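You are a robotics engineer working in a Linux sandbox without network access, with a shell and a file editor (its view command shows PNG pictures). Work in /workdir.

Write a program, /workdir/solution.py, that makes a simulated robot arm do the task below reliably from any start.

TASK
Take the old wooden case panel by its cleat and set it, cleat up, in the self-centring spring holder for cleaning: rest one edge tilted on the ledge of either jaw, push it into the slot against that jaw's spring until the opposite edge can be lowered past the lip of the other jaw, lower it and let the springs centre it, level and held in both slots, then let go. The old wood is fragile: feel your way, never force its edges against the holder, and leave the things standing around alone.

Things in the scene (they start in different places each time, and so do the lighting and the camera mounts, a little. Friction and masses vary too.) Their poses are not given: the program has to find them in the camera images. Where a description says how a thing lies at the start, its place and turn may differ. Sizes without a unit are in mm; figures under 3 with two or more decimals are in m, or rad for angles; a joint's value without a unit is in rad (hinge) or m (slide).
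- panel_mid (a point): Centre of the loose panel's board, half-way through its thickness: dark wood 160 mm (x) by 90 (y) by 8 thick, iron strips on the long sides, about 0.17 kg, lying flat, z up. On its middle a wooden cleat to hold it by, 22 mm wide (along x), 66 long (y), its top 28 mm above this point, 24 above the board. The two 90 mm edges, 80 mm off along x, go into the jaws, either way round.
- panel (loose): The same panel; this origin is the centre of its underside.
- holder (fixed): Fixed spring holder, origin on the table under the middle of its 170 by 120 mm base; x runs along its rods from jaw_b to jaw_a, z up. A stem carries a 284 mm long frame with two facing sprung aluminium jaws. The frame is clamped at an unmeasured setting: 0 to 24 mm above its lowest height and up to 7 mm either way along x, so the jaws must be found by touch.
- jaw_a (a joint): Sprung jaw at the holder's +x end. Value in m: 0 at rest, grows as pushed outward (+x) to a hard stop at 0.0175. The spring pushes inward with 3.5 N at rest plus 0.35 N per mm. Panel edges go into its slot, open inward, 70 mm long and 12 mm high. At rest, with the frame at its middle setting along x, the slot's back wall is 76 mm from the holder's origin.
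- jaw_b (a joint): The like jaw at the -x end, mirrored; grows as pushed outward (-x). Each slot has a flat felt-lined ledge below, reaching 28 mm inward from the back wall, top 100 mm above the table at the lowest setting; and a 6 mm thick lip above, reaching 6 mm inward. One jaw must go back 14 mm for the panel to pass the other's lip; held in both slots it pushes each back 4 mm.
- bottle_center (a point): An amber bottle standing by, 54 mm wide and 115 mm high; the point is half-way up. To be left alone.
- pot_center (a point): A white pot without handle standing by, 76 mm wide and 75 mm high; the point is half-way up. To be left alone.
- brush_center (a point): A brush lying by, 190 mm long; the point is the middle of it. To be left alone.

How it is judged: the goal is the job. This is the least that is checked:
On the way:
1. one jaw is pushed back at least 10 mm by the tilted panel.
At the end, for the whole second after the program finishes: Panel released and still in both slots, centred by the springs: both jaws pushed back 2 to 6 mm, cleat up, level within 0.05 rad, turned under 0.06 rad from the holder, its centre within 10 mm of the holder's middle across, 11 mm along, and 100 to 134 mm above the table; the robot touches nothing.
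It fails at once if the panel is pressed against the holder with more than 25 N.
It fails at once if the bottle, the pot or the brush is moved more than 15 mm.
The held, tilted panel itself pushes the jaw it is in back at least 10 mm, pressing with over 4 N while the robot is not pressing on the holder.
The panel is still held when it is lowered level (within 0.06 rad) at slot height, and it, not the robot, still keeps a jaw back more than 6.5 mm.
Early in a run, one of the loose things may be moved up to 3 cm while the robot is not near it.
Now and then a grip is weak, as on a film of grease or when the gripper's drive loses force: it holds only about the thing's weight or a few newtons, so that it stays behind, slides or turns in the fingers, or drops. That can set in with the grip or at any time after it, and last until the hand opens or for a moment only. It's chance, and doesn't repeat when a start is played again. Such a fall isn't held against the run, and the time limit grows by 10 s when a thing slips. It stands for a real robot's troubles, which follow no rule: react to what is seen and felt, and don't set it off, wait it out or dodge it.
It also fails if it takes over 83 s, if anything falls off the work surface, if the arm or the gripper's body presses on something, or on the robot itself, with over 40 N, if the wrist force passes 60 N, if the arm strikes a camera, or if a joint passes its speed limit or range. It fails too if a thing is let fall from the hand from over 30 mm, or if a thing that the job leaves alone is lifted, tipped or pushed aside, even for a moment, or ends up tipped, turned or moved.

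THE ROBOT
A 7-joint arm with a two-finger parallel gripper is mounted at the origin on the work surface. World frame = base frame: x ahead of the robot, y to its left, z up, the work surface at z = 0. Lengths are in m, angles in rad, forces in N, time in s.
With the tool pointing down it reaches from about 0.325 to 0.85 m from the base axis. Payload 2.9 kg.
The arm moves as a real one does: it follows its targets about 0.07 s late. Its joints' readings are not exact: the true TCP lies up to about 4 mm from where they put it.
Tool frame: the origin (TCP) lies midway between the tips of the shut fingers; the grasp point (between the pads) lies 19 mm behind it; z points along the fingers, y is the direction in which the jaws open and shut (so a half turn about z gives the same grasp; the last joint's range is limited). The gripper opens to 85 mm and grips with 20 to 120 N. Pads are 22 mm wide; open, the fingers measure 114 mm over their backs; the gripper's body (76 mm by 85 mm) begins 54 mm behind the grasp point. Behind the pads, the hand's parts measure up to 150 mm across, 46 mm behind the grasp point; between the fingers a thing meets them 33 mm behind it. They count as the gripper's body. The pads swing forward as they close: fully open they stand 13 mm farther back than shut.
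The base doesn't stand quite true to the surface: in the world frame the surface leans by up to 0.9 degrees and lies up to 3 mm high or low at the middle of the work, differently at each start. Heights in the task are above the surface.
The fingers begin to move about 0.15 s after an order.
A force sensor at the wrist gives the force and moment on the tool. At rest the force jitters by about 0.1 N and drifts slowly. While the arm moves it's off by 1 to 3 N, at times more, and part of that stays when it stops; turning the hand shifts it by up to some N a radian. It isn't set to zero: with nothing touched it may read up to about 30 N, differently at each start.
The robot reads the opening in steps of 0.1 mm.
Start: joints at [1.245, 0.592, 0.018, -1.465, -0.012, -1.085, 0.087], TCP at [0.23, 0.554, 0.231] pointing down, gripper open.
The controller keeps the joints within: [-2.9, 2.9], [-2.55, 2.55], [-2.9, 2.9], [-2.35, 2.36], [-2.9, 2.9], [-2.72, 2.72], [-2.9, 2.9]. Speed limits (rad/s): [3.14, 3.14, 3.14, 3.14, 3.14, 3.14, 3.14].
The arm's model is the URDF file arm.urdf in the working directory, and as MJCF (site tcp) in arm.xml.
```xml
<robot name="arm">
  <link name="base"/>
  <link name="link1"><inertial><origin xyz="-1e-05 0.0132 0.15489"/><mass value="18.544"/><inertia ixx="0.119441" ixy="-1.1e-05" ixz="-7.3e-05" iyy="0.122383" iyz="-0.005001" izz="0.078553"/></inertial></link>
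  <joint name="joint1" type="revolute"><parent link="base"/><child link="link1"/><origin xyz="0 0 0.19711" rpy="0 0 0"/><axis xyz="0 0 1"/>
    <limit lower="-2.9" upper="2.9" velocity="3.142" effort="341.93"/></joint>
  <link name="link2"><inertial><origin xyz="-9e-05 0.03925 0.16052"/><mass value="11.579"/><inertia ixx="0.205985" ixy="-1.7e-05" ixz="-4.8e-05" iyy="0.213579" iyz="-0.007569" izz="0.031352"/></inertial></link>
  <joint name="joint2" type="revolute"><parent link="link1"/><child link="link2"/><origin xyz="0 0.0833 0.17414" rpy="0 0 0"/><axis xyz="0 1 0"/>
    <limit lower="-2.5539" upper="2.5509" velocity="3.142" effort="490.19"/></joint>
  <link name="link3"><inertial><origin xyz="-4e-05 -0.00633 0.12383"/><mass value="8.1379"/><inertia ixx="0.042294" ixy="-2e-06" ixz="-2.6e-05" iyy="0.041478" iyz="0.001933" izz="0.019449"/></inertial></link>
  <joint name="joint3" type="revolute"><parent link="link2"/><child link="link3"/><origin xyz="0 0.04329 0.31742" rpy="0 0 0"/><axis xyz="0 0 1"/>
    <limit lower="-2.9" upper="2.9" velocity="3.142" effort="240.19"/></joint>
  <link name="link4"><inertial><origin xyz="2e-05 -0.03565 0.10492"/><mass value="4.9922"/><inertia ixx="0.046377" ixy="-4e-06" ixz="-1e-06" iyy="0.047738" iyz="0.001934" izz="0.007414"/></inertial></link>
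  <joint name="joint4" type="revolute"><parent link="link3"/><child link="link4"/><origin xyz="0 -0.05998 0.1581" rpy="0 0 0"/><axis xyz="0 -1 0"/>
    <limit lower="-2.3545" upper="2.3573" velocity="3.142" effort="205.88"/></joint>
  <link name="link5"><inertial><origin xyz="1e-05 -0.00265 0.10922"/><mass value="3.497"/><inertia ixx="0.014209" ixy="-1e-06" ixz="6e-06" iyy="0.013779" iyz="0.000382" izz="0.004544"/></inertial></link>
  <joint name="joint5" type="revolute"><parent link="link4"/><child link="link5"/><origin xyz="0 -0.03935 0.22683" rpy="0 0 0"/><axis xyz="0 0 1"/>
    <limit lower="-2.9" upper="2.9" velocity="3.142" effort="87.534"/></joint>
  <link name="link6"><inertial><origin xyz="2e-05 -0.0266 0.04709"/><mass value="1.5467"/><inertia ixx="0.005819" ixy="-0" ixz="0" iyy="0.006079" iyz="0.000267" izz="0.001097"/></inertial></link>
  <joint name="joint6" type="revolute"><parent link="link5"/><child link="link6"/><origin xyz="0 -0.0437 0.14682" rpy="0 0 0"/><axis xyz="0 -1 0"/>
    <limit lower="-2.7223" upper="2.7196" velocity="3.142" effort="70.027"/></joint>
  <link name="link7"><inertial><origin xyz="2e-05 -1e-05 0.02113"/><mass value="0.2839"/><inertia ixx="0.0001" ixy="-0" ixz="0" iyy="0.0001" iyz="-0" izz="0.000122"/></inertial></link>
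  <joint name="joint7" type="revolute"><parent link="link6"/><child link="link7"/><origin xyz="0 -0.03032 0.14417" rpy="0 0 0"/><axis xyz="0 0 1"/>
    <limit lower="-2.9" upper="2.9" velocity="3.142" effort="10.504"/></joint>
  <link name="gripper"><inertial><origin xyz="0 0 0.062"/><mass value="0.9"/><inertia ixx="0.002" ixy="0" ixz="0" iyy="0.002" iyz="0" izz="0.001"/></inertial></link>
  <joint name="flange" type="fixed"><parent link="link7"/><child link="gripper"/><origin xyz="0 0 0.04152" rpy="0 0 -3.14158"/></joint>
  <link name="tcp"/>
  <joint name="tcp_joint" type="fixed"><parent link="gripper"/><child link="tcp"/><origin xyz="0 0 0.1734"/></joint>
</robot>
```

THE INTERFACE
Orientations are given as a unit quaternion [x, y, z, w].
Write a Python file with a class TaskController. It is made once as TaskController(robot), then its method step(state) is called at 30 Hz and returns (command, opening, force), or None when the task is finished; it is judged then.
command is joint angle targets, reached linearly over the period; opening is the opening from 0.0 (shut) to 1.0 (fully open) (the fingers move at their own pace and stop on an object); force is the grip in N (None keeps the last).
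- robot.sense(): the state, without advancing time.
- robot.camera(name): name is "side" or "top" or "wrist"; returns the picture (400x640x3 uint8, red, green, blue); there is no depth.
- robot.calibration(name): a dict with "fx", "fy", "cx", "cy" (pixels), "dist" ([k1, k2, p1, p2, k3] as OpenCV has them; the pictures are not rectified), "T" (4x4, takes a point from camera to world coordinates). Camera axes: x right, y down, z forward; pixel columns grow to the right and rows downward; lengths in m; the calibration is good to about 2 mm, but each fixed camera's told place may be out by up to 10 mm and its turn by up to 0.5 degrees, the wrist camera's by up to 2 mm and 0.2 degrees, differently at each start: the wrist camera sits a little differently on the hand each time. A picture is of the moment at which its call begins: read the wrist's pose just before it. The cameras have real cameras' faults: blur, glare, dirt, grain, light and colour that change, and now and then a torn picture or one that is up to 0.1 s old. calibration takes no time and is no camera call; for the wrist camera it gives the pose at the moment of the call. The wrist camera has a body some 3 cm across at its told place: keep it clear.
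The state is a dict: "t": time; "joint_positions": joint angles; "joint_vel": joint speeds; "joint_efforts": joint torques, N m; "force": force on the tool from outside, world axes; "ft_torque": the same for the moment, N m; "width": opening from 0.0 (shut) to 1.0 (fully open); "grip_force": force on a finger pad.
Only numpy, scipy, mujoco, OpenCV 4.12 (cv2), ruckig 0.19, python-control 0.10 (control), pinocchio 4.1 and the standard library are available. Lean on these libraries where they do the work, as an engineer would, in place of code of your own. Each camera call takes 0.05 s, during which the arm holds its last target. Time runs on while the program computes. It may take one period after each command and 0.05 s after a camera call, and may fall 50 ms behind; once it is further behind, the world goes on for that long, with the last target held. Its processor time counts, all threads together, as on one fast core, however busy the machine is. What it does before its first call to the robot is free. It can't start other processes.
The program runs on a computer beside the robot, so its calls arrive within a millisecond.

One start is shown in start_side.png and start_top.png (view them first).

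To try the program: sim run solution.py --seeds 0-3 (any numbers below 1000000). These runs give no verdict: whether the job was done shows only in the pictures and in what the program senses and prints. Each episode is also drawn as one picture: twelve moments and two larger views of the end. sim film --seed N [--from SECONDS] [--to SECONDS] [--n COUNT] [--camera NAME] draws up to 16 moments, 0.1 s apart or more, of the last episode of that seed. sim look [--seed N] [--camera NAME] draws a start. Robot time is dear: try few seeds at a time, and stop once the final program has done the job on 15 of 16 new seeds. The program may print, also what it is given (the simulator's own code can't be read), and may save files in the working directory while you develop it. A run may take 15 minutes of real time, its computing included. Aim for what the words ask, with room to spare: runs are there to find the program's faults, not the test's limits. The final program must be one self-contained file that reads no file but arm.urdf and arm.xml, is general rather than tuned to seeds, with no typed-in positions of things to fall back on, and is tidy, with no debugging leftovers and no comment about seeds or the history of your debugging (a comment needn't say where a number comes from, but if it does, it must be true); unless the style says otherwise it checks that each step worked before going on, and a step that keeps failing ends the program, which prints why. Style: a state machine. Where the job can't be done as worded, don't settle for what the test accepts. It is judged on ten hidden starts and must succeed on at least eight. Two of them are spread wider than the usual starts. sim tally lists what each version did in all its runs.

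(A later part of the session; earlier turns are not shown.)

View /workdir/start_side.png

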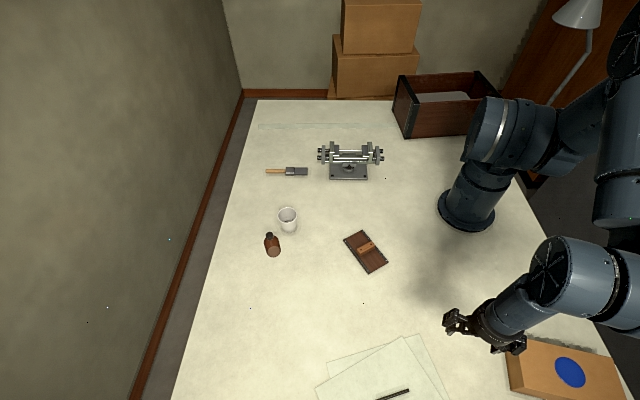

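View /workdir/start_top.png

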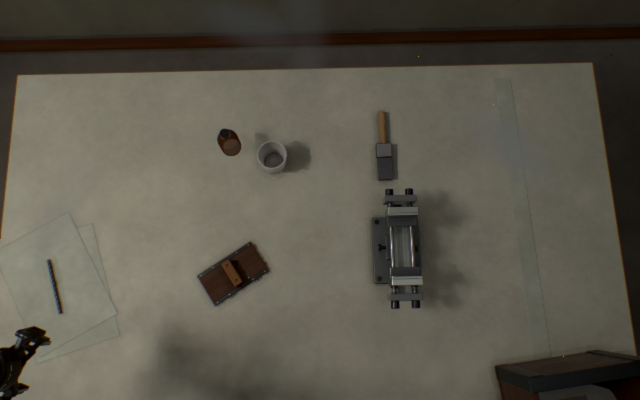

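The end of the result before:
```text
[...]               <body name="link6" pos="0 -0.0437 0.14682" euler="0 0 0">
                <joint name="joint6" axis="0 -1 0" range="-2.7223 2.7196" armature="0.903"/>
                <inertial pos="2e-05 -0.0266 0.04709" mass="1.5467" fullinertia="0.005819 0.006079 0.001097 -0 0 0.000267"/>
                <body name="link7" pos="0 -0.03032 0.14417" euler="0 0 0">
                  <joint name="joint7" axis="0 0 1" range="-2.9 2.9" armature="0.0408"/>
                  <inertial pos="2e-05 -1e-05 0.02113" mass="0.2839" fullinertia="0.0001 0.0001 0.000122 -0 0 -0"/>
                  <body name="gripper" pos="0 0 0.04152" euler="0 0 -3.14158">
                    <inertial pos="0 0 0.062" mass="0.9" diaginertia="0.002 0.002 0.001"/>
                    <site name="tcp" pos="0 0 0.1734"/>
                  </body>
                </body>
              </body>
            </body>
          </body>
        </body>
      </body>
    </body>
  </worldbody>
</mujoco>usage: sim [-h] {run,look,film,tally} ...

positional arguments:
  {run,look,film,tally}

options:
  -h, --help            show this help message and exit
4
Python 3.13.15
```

```bash
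cd /workdir; for c in run look film tally; do sim $c --help; done; ls pics; sim tally
cat > probe0.py <<'E'
import numpy as np, cv2, pickle
class TaskController:
    def __init__(s, robot):
        s.r=robot
    def step(s, st):
        np.set_printoptions(precision=4, suppress=True)
        print(st)
        for n in ("side","top","wrist"):
            print(n, s.r.calibration(n))
            cv2.imwrite(f"/workdir/p0_{n}.png", s.r.camera(n)[:,:,::-1])
        return None
E
sim run probe0.py --seeds 0
```

```text
usage: sim run [-h] [--seeds SEEDS] [--film] program

positional arguments:
  program

options:
  -h, --help     show this help message and exit
  --seeds SEEDS
  --film
usage: sim look [-h] [--seed SEED] [--camera CAMERA]

options:
  -h, --help       show this help message and exit
  --seed SEED
  --camera CAMERA
usage: sim film [-h] [--seed SEED] [--from START] [--to STOP] [--n N]
                [--camera CAMERA]

options:
  -h, --help       show this help message and exit
  --seed SEED
  --from START
  --to STOP
  --n N
  --camera CAMERA
usage: sim tally [-h] [program]

positional arguments:
  program

options:
  -h, --help  show this help message and exit
no runs yet
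seed 0: ran (1.45 s)
  peaks (forces smoothed over 0.04 s; joint_speed as a share of its limit): {'wrist_N': 0.69, 'joint_speed': 0.0}
  printed:
    {'t': 0.0, 'joint_positions': array([ 1.2446,  0.6023,  0.0201, -1.4714, -0.0105, -1.0849,  0.0872]), 'joint_vel': array([-0.01  , -0.003 , -0.0083,  0.0027, -0.0027,  0.001 ,  0.0002]), 'joint_efforts': array([ -0.3405, -83.1614,  -7.4008,  22.282 ,  -1.7496,  -0.0727,
             0.0081]), 'force': array([  3.5541,   6.7549, -11.3096]), 'ft_torque': array([ 0.1625, -0.2133, -0.0799]), 'grip_force': 0.0, 'width': 1.0001170960187353}
    side {'fx': 291.7277777777778, 'fy': 291.7277777777778, 'cx': 318.5, 'cy': 200.09444444444443, 'dist': array([0., 0., 0., 0., 0.]), 'T': array([[-0.9953, -0.0841,  0.0479,  0.5542],
           [-0.0954,  0.7679, -0.6334,  0.7168],
           [ 0.0165, -0.635 , -0.7724,  0.9426],
           [ 0.    ,  0.    ,  0.    ,  1.    ]])}
    top {'fx': 507.3555555555556, 'fy': 506.9222222222223, 'cx': 313.5777777777778, 'cy': 194.65555555555554, 'dist': array([0., 0., 0., 0., 0.]), 'T': array([[-0.0268, -0.9782,  0.2059,  0.3529],
           [-0.9996,  0.0284,  0.0051, -0.0153],
           [-0.0108, -0.2057, -0.9786,  1.2954],
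           [ 0.    ,  0.    ,  0.    ,  1.    ]])}
    wrist {'fx': 462.7, 'fy': 462.66, 'cx': 318.3, 'cy': 201.79, 'dist': array([ 0.009 , -0.0568,  0.0005, -0.0011,  0.0379]), 'T': array([[ 0.9244, -0.3587, -0.1297,  0.2485],
           [-0.3814, -0.8704, -0.3112,  0.6329],
           [-0.0012,  0.3372, -0.9414,  0.3642],
           [ 0.    ,  0.    ,  0.    ,  1.    ]])}
1 run
```

```bash
cd /workdir; ls pics; for s in 1 2 3 4 5 6; do sim look --seed $s --camera top; done; ls pics
```

View /workdir/p0_wrist.png

```text
picture: /workdir/pics/look_1.png
picture: /workdir/pics/look_2.png
picture: /workdir/pics/look_3.png
picture: /workdir/pics/look_4.png
picture: /workdir/pics/look_5.png
picture: /workdir/pics/look_6.png
look_1.png
look_2.png
look_3.png
look_4.png
look_5.png
look_6.png
```

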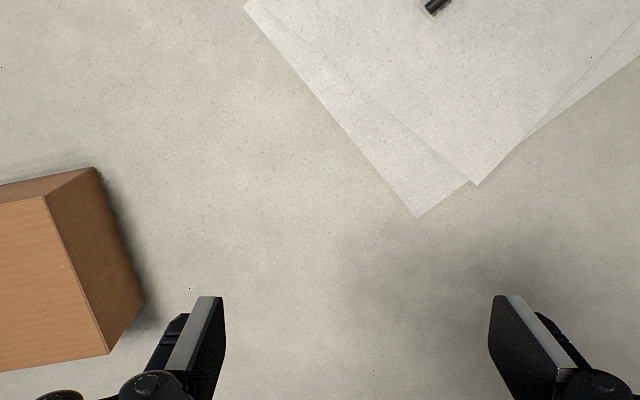

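```bash
cd /workdir; for s in 7 8 9 10 11 12; do sim look --seed $s --camera top >/dev/null; done; python -c "
import cv2,numpy as np
im=[cv2.imread(f'pics/look_{i}.png') for i in range(1,13)]
print(im[0].shape)
cv2.imwrite('m.png',np.vstack([np.hstack(im[i:i+3]) for i in range(0,12,3)]))"
```

View /workdir/m.png

```text
(400, 640, 3)
```

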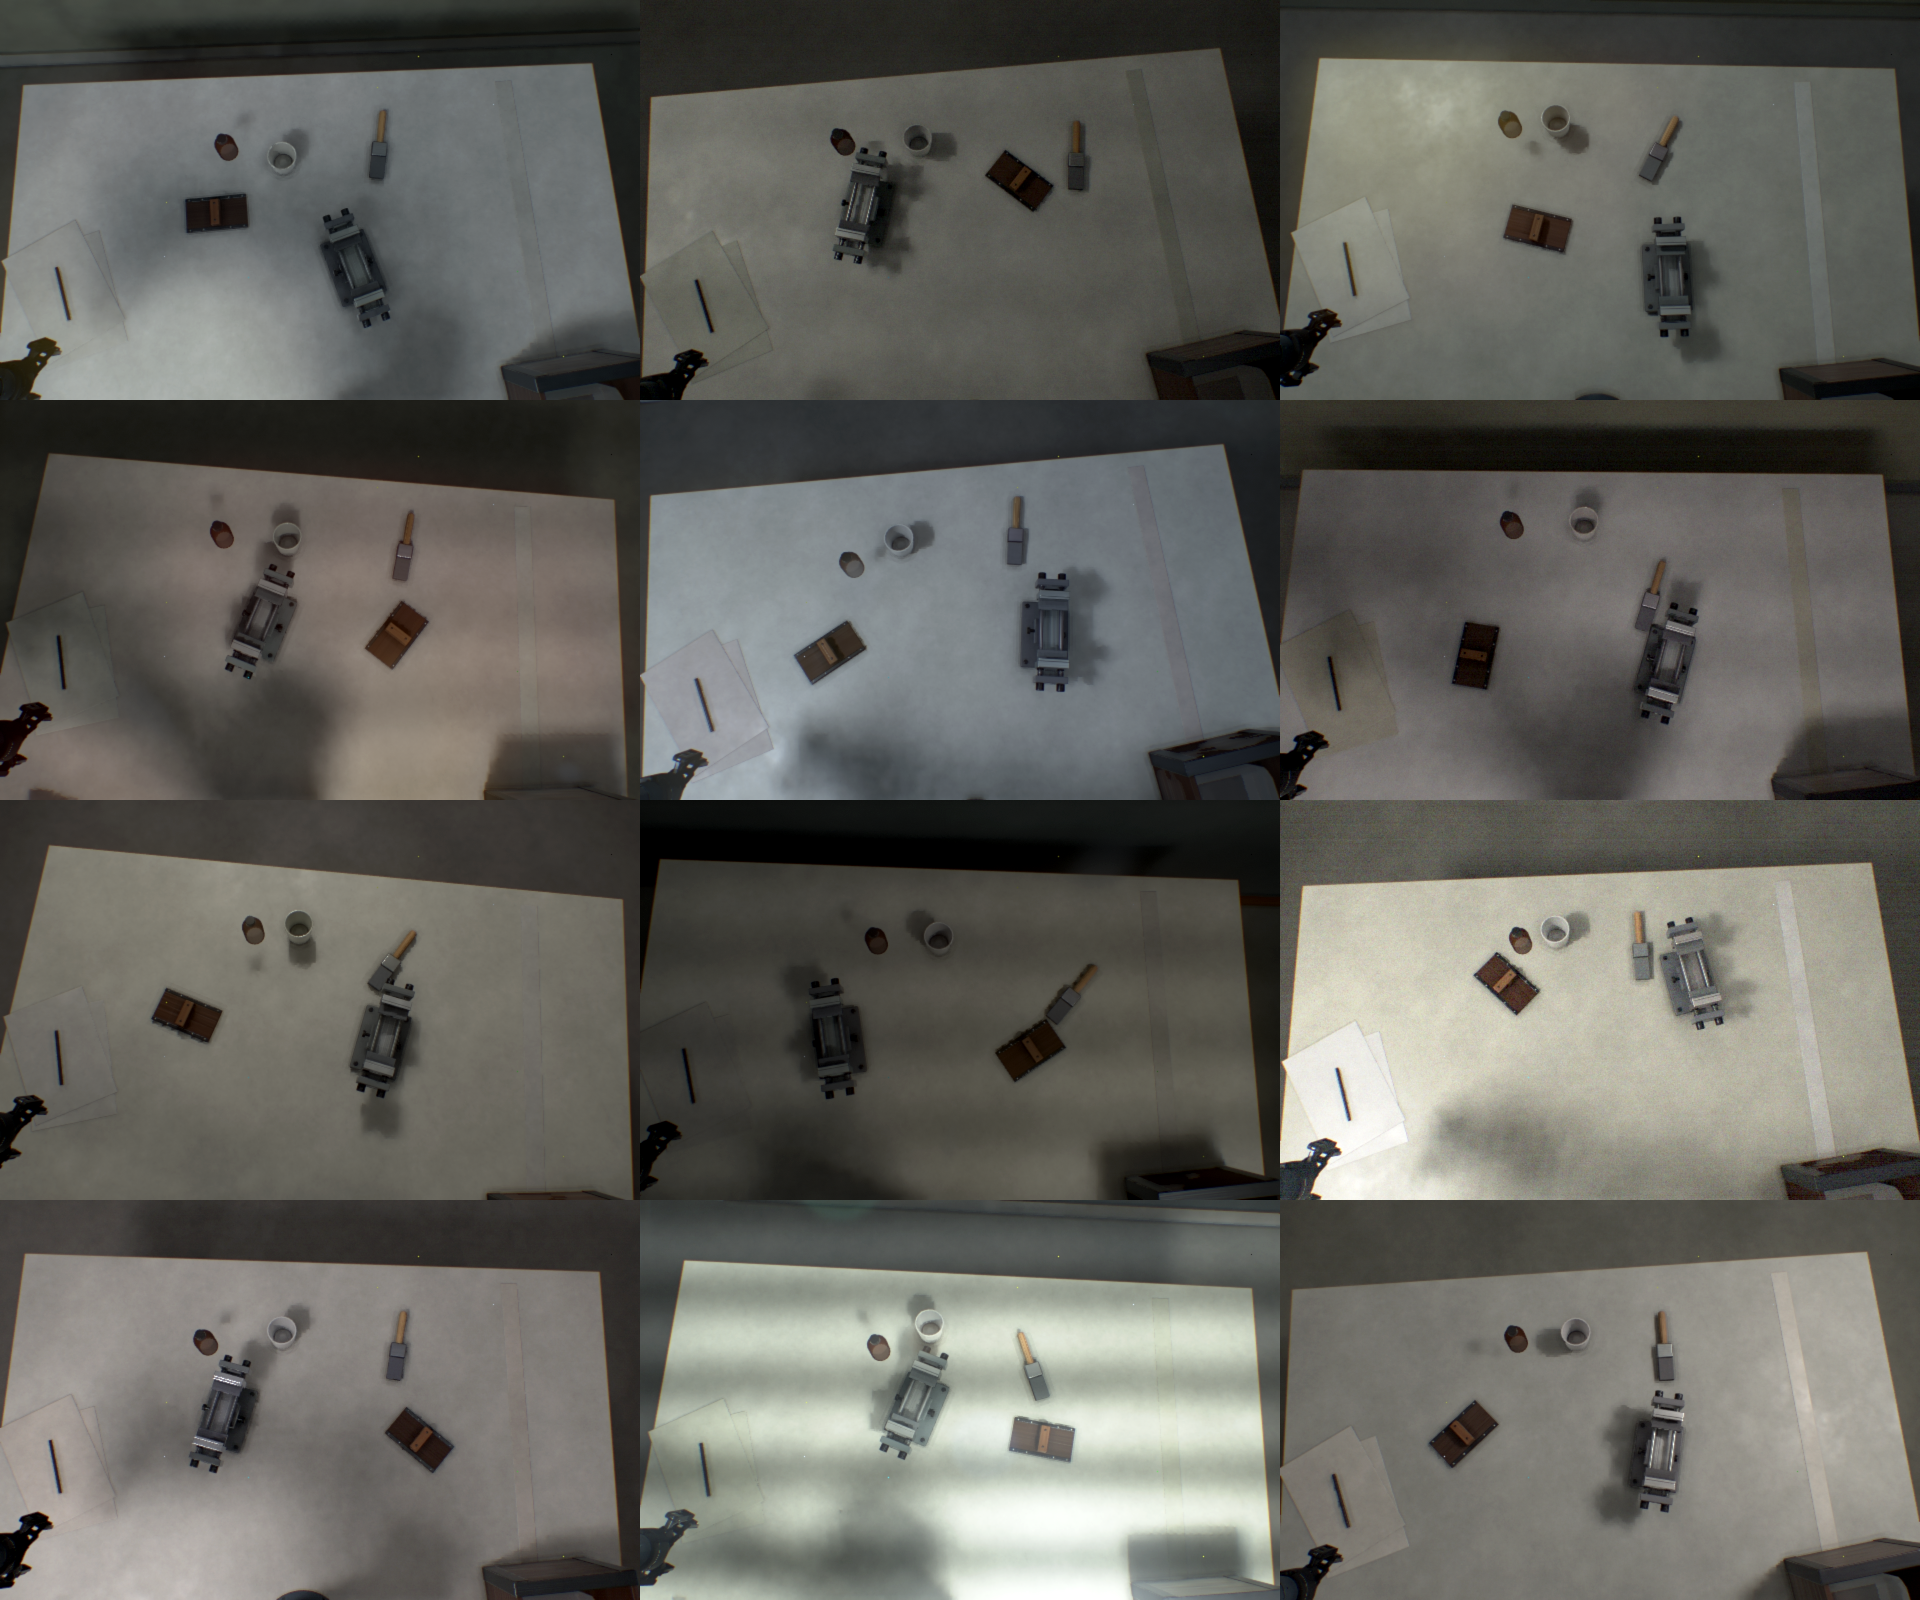

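```bash
cd /workdir; mkdir -p data; cat > probe0.py <<'E'
import numpy as np, cv2, pickle, time
class TaskController:
    def __init__(s, robot):
        s.r=robot
    def step(s, st):
        d={n:(s.r.calibration(n),s.r.camera(n)) for n in ("side","top")}
        d['w']=s.r.calibration('wrist'); d['st']=st
        f=f"/workdir/data/fix_{time.time_ns()}.pkl"
        pickle.dump(d,open(f,'wb')); print(f)
        return None
E
sim run probe0.py --seeds 1-12 | grep -E "seed|fix"
```

```text
seed 1: ran (1.4 s)
    /workdir/data/fix_1799217045889700109.pkl
seed 2: ran (1.4 s)
    /workdir/data/fix_1799217045801572324.pkl
seed 3: ran (1.4 s)
    /workdir/data/fix_1799217045772780396.pkl
seed 4: ran (1.4 s)
    /workdir/data/fix_1799217045810440623.pkl
seed 5: ran (1.4 s)
    /workdir/data/fix_1799217048917779378.pkl
seed 6: ran (1.4 s)
    /workdir/data/fix_1799217048870277041.pkl
seed 7: ran (1.4 s)
    /workdir/data/fix_1799217048913645608.pkl
seed 8: ran (1.4 s)
    /workdir/data/fix_1799217049023364812.pkl
seed 9: ran (1.4 s)
    /workdir/data/fix_1799217051711776392.pkl
seed 10: ran (1.4 s)
    /workdir/data/fix_1799217051866790382.pkl
seed 11: ran (1.4 s)
    /workdir/data/fix_1799217051865245362.pkl
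seed 12: ran (1.4 s)
    /workdir/data/fix_1799217052214694222.pkl
```

```bash
cd /workdir; i=1; for f in 45889700109 45801572324 45772780396 45810440623 48917779378 48870277041 48913645608 49023364812 51711776392 51866790382 51865245362 52214694222; do mv data/fix_*$f.pkl data/f$i.pkl; i=$((i+1)); done
cat > t1.py <<'E'
import cv2,numpy as np,pickle
def proj(c,P):
    T=c['T'];p=(P-T[:3,3])@T[:3,:3]
    return p[...,0]/p[...,2]*c['fx']+c['cx'],p[...,1]/p[...,2]*c['fy']+c['cy']
out=[]
for i in range(1,13):
    d=pickle.load(open(f'data/f{i}.pkl','rb'))
    row=[]
    for n in('top','side'):
        c,im=d[n]
        X,Y=np.meshgrid(np.arange(.95,.2,-.0025),np.arange(.5,-.5,-.0025),indexing='ij')
        u,v=proj(c,np.dstack([X,Y,X*0+.008]))
        row.append(cv2.remap(im,u.astype('f4'),v.astype('f4'),1)[:,:,::-1])
    out.append(np.hstack(row))
cv2.imwrite('m.png',np.vstack([np.hstack(out[i:i+2]) for i in range(0,12,2)]))
E
python t1.py
```

View /workdir/m.png

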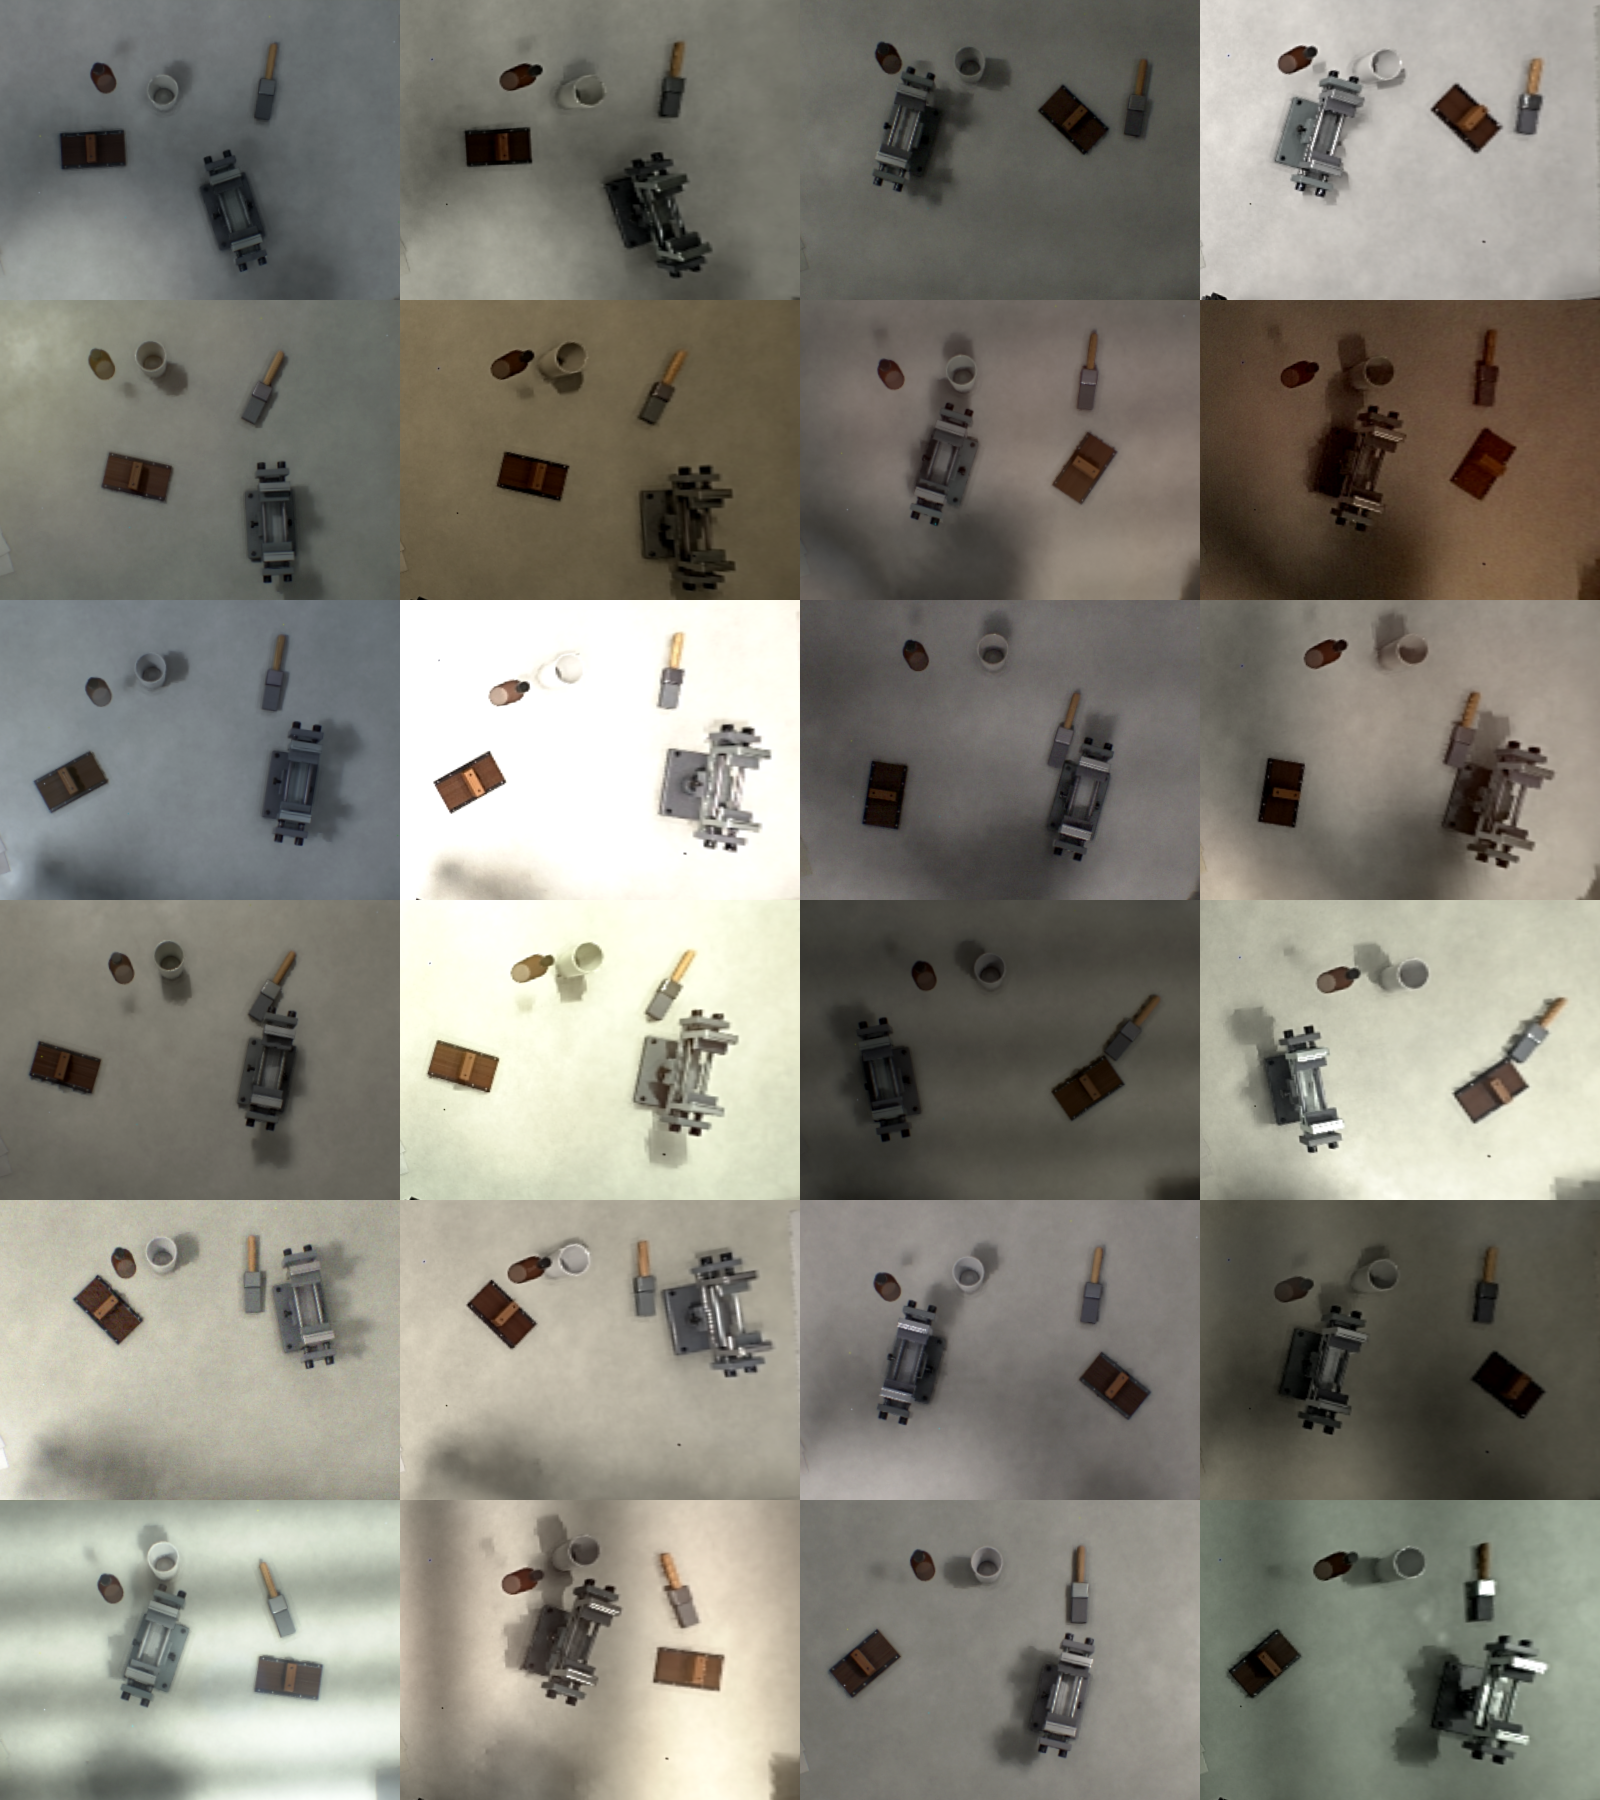

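```bash
cd /workdir; cat > base.py <<'E'
import numpy as np, cv2, mujoco, pickle, time
from scipy.spatial.transform import Rotation as Rot
DT=1/30
def pose(R=np.eye(3),p=(0,0,0)):
    T=np.eye(4);T[:3,:3]=R;T[:3,3]=p;return T
def rot(ax,a): return Rot.from_euler(ax,a).as_matrix()
def down(yaw): return rot('z',yaw)@np.diag([1.,-1,-1])
class Arm:
    def __init__(s):
        s.m=mujoco.MjModel.from_xml_path('arm.xml');s.d=mujoco.MjData(s.m)
    def fk(s,q):
        s.d.qpos[:]=q;mujoco.mj_kinematics(s.m,s.d)
        return pose(s.d.site_xmat[0].reshape(3,3),s.d.site_xpos[0])
    def jac(s):
        mujoco.mj_comPos(s.m,s.d);J=np.zeros((6,7));mujoco.mj_jacSite(s.m,s.d,J[:3],J[3:],0);return J
    def ik(s,T,q,n=20):
        q=q.copy();free=[0,1,3,4,5,6]
        for _ in range(n):
            C=s.fk(q);e=np.r_[T[:3,3]-C[:3,3],Rot.from_matrix(T[:3,:3]@C[:3,:3].T).as_rotvec()]
            if np.abs(e).max()<1e-6:break
            J=s.jac()[:,free];q[free]+=np.clip(J.T@np.linalg.solve(J@J.T+1e-6*np.eye(6),e),-.3,.3)
        return q
class Base:
    def __init__(s,robot):
        s.r=robot;s.arm=Arm();s.g=None;s.op=1.;s.gf=40;s.log=[];s.pics=[];s.tag=''
    def step(s,st):
        s.st=st
        if s.g is None:
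            s.q=st['joint_positions'].copy();s.T=s.arm.fk(s.q);s.g=s.run()
        try: next(s.g)
        except StopIteration:
            f=f"/workdir/data/run_{time.time_ns()}.pkl";pickle.dump(dict(log=s.log,pics=s.pics),open(f,'wb'));print(f);return None
        s.log.append(dict(st,cmd=s.T.copy(),tcp=s.arm.fk(st['joint_positions']),tag=s.tag,qc=s.q.copy()))
        return s.q,s.op,s.gf
    def set(s,T): s.T=T;s.q=s.arm.ik(T,s.q)
    def move(s,T,dur):
        A=s.T;rv=Rot.from_matrix(T[:3,:3]@A[:3,:3].T).as_rotvec();n=int(dur*30)
        for i in range(1,n+1):
            u=i/n;u=u**3*(10-15*u+6*u*u)
            s.set(pose(Rot.from_rotvec(rv*u).as_matrix()@A[:3,:3],A[:3,3]+u*(T[:3,3]-A[:3,3])));yield
    def wait(s,t):
        for _ in range(int(t*30)):yield
    def snap(s,name='wrist'):
        st=s.r.sense();c=s.r.calibration(name);s.pics.append((c,s.r.camera(name),s.arm.fk(st['joint_positions']),s.tag))
E
cat > probe1.py <<'E'
exec(open('/workdir/base.py').read())
class TaskController(Base):
    def run(s):
        np.set_printoptions(precision=4,suppress=True)
        print(s.T, np.linalg.inv(s.T)@s.r.calibration('wrist')['T'])
        yield
E
python - <<'E'
from base import *
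np.set_printoptions(precision=4,suppress=True)
a=Arm()
for i in (1,2,3,4):
    d=pickle.load(open(f'data/f{i}.pkl','rb'));T=a.fk(d['st']['joint_positions']);print(T if i==1 else '',np.linalg.inv(T)@d['w']['T'])
q=d['st']['joint_positions']
for x in (.33,.4,.55,.7,.8):
  for z in (.02,.14,.35):
    T=pose(down(0),(x,0,z));qq=a.ik(T,q,200);print(x,z,qq,np.abs(a.fk(qq)-T).max())
E
```

```text
[[ 0.3817  0.9243 -0.0038  0.2273]
 [ 0.9243 -0.3817 -0.0056  0.5517]
 [-0.0066 -0.0014 -1.      0.2289]
 [ 0.      0.      0.      1.    ]] [[ 0.0004 -0.9467 -0.3221  0.0821]
 [ 1.      0.0005 -0.0004 -0.0116]
 [ 0.0005 -0.3221  0.9467 -0.1424]
 [ 0.      0.      0.      1.    ]]
 [[ 0.0005 -0.947  -0.3211  0.0822]
 [ 1.      0.0006 -0.0003 -0.0117]
 [ 0.0005 -0.3211  0.947  -0.1429]
 [ 0.      0.      0.      1.    ]]
 [[ 0.0005 -0.9468 -0.3219  0.0821]
 [ 1.      0.0006 -0.0004 -0.0117]
 [ 0.0006 -0.3219  0.9468 -0.1424]
 [ 0.      0.      0.      1.    ]]
 [[ 0.0004 -0.9468 -0.3218  0.0821]
 [ 1.      0.0006 -0.0004 -0.0117]
 [ 0.0005 -0.3218  0.9468 -0.1425]
 [ 0.      0.      0.      1.    ]]
0.33 0.02 [ 0.124   0.6399  0.02   -2.4216 -0.1482 -0.0811  0.2878] 2.645899671408024e-09
0.33 0.14 [ 0.1254  0.3     0.02   -2.3303 -0.0121 -0.5114  0.1551] 1.5739507583000012e-09
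0.33 0.35 [ 0.1212 -0.0491  0.02   -1.9959  0.0011 -1.1948  0.1408] 2.098207994149402e-07
0.4 0.02 [ 0.1016  0.6768  0.02   -2.2108 -0.0499 -0.2544  0.1655] 7.758907953413478e-08
0.4 0.14 [ 0.1013  0.399   0.02   -2.1483 -0.0139 -0.5944  0.1312] 1.5094925309711016e-10
0.4 0.35 [ 0.0989  0.0975  0.02   -1.8436 -0.0021 -1.2005  0.1196] 6.544848403333754e-07
0.55 0.02 [ 0.0716  0.8156  0.02   -1.7666 -0.0275 -0.5597  0.1086] 2.3147816996527126e-11
0.55 0.14 [ 0.0715  0.6177  0.02   -1.7179 -0.0161 -0.8062  0.099 ] 1.4330647779559058e-11
0.55 0.35 [ 0.0715  0.3999  0.02   -1.4402 -0.0081 -1.3016  0.0921] 8.299506099040954e-07
0.7 0.02 [ 0.0567  1.0268  0.02   -1.2297 -0.0222 -0.8853  0.0811] 2.475699423243327e-09
0.7 0.14 [ 0.0569  0.8775  0.02   -1.1795 -0.0174 -1.0848  0.0778] 2.355618367033685e-09
0.7 0.35 [ 0.0587  0.746   0.02   -0.8517 -0.0136 -1.5439  0.0738] 1.180476161266597e-08
0.8 0.02 [ 0.0524  1.249   0.02   -0.7079 -0.0205 -1.1848  0.0664] 6.893957626985525e-10
0.8 0.14 [ 0.0529  1.1324  0.02   -0.6329 -0.0185 -1.3764  0.065 ] 3.092480140853837e-07
0.8 0.35 [ 0.112   1.5175  0.02    0.2798 -0.1379 -2.3545 -0.157 ] 0.4429590541085608
```

```bash
cd /workdir; cat > probe1.py <<'E'
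exec(open('/workdir/base.py').read())
class TaskController(Base):
    def view(s,p,yaw,dist,tx=0,ty=0):
        R=down(yaw)@rot('x',tx)@rot('y',ty)
        Rc=R@s.X[:3,:3]
        return pose(Rc,np.array(p)-dist*Rc[:,2])@np.linalg.inv(s.X)
    def run(s):
        s.X=np.linalg.inv(s.T)@s.r.calibration('wrist')['T']
        P=(.51,.157,0.01);H=(.39,-.17,.11)
        for T in [s.view(P,0,.36),s.view(P,0,.25),s.view(P,0,.25,0,-.6),s.view(P,0,.25,.6,0)]:
            yield from s.move(T,1.8);yield from s.wait(.4);s.snap()
        yield from s.move(s.view(P,0.7,.45),1.5)
        h=np.pi/2
        for T in [s.view(H,h,.36),s.view(H,h,.28,0,.33),s.view(H,h,.28,0,-.4),s.view(H,h,.28,0,-.85),s.view(H,h,.28,.5,0),s.view(H,h,.28,-.25,0),s.view(H,h,.28,0,.7),s.view(H,0,.3,0,-.5)]:
            yield from s.move(T,2);yield from s.wait(.4);s.snap()
E
cat > run.sh <<'E'
#!/bin/bash
# run.sh prog seeds : runs and names saved logs by seed
sim run $1 --seeds $2 > out.txt; 
python - <<'P'
import re,os
s=None
for l in open('/workdir/out.txt'):
    m=re.match(r'seed (\d+)',l)
    if m:s=m[1]
    m=re.search(r'(/workdir/data/run_\d+.pkl)',l)
    if m: os.rename(m[1],f'/workdir/data/r{s}.pkl')
    else: print(l,end='')
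P
E
chmod +x run.sh; ./run.sh probe1.py 3; cp data/r3.pkl data/geo3.pkl
python -c "
import cv2,numpy as np,pickle
im=[p[1][:,:,::-1] for p in pickle.load(open('data/geo3.pkl','rb'))['pics']]
cv2.imwrite('m.png',np.vstack([np.hstack(im[i:i+3]) for i in range(0,12,3)]))"
```

View /workdir/m.png

```text
seed 3: ran (31.4 s)
  peaks (forces smoothed over 0.04 s; joint_speed as a share of its limit): {'wrist_N': 1.9, 'joint_speed': 0.79}
  printed:
seed 3 drawn, picture: /workdir/pics/film_14_3.png
1 run
```

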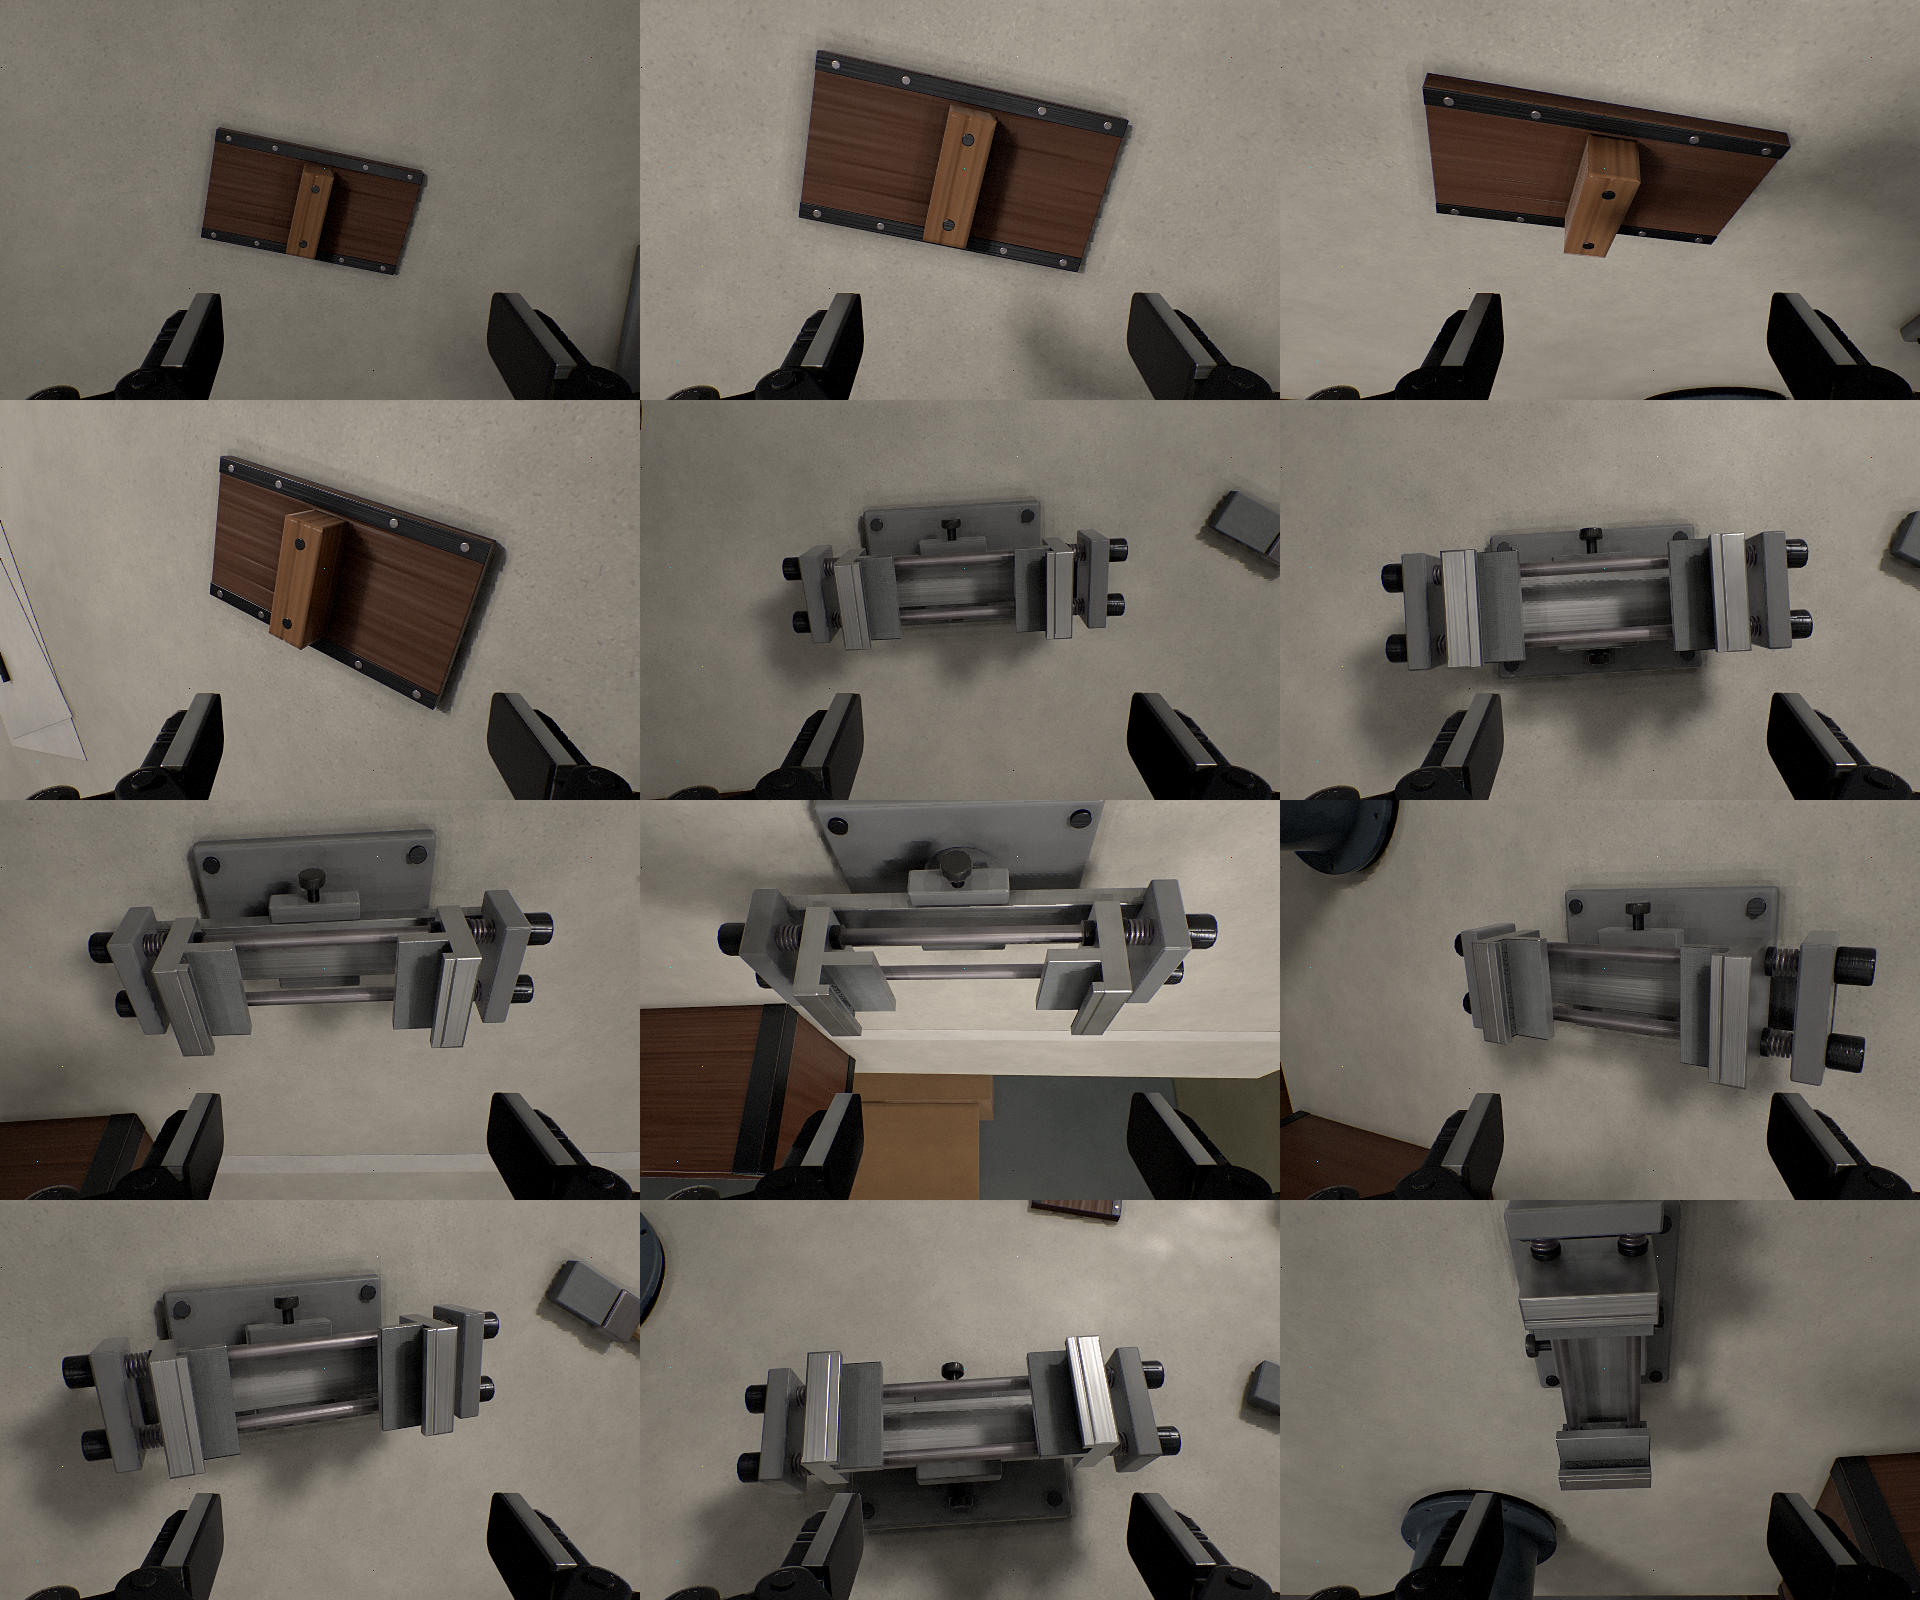

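```bash
cd /workdir; python -c "
import cv2,numpy as np,pickle
im=[p[1][:,:,::-1] for p in pickle.load(open('data/geo3.pkl','rb'))['pics']]
z=lambda a:cv2.resize(a,None,fx=3,fy=3,interpolation=cv2.INTER_CUBIC)
cv2.imwrite('m.png',np.vstack([z(im[5][100:300]),z(im[6][0:280]),z(im[7][50:250])]))"
```

View /workdir/m.png

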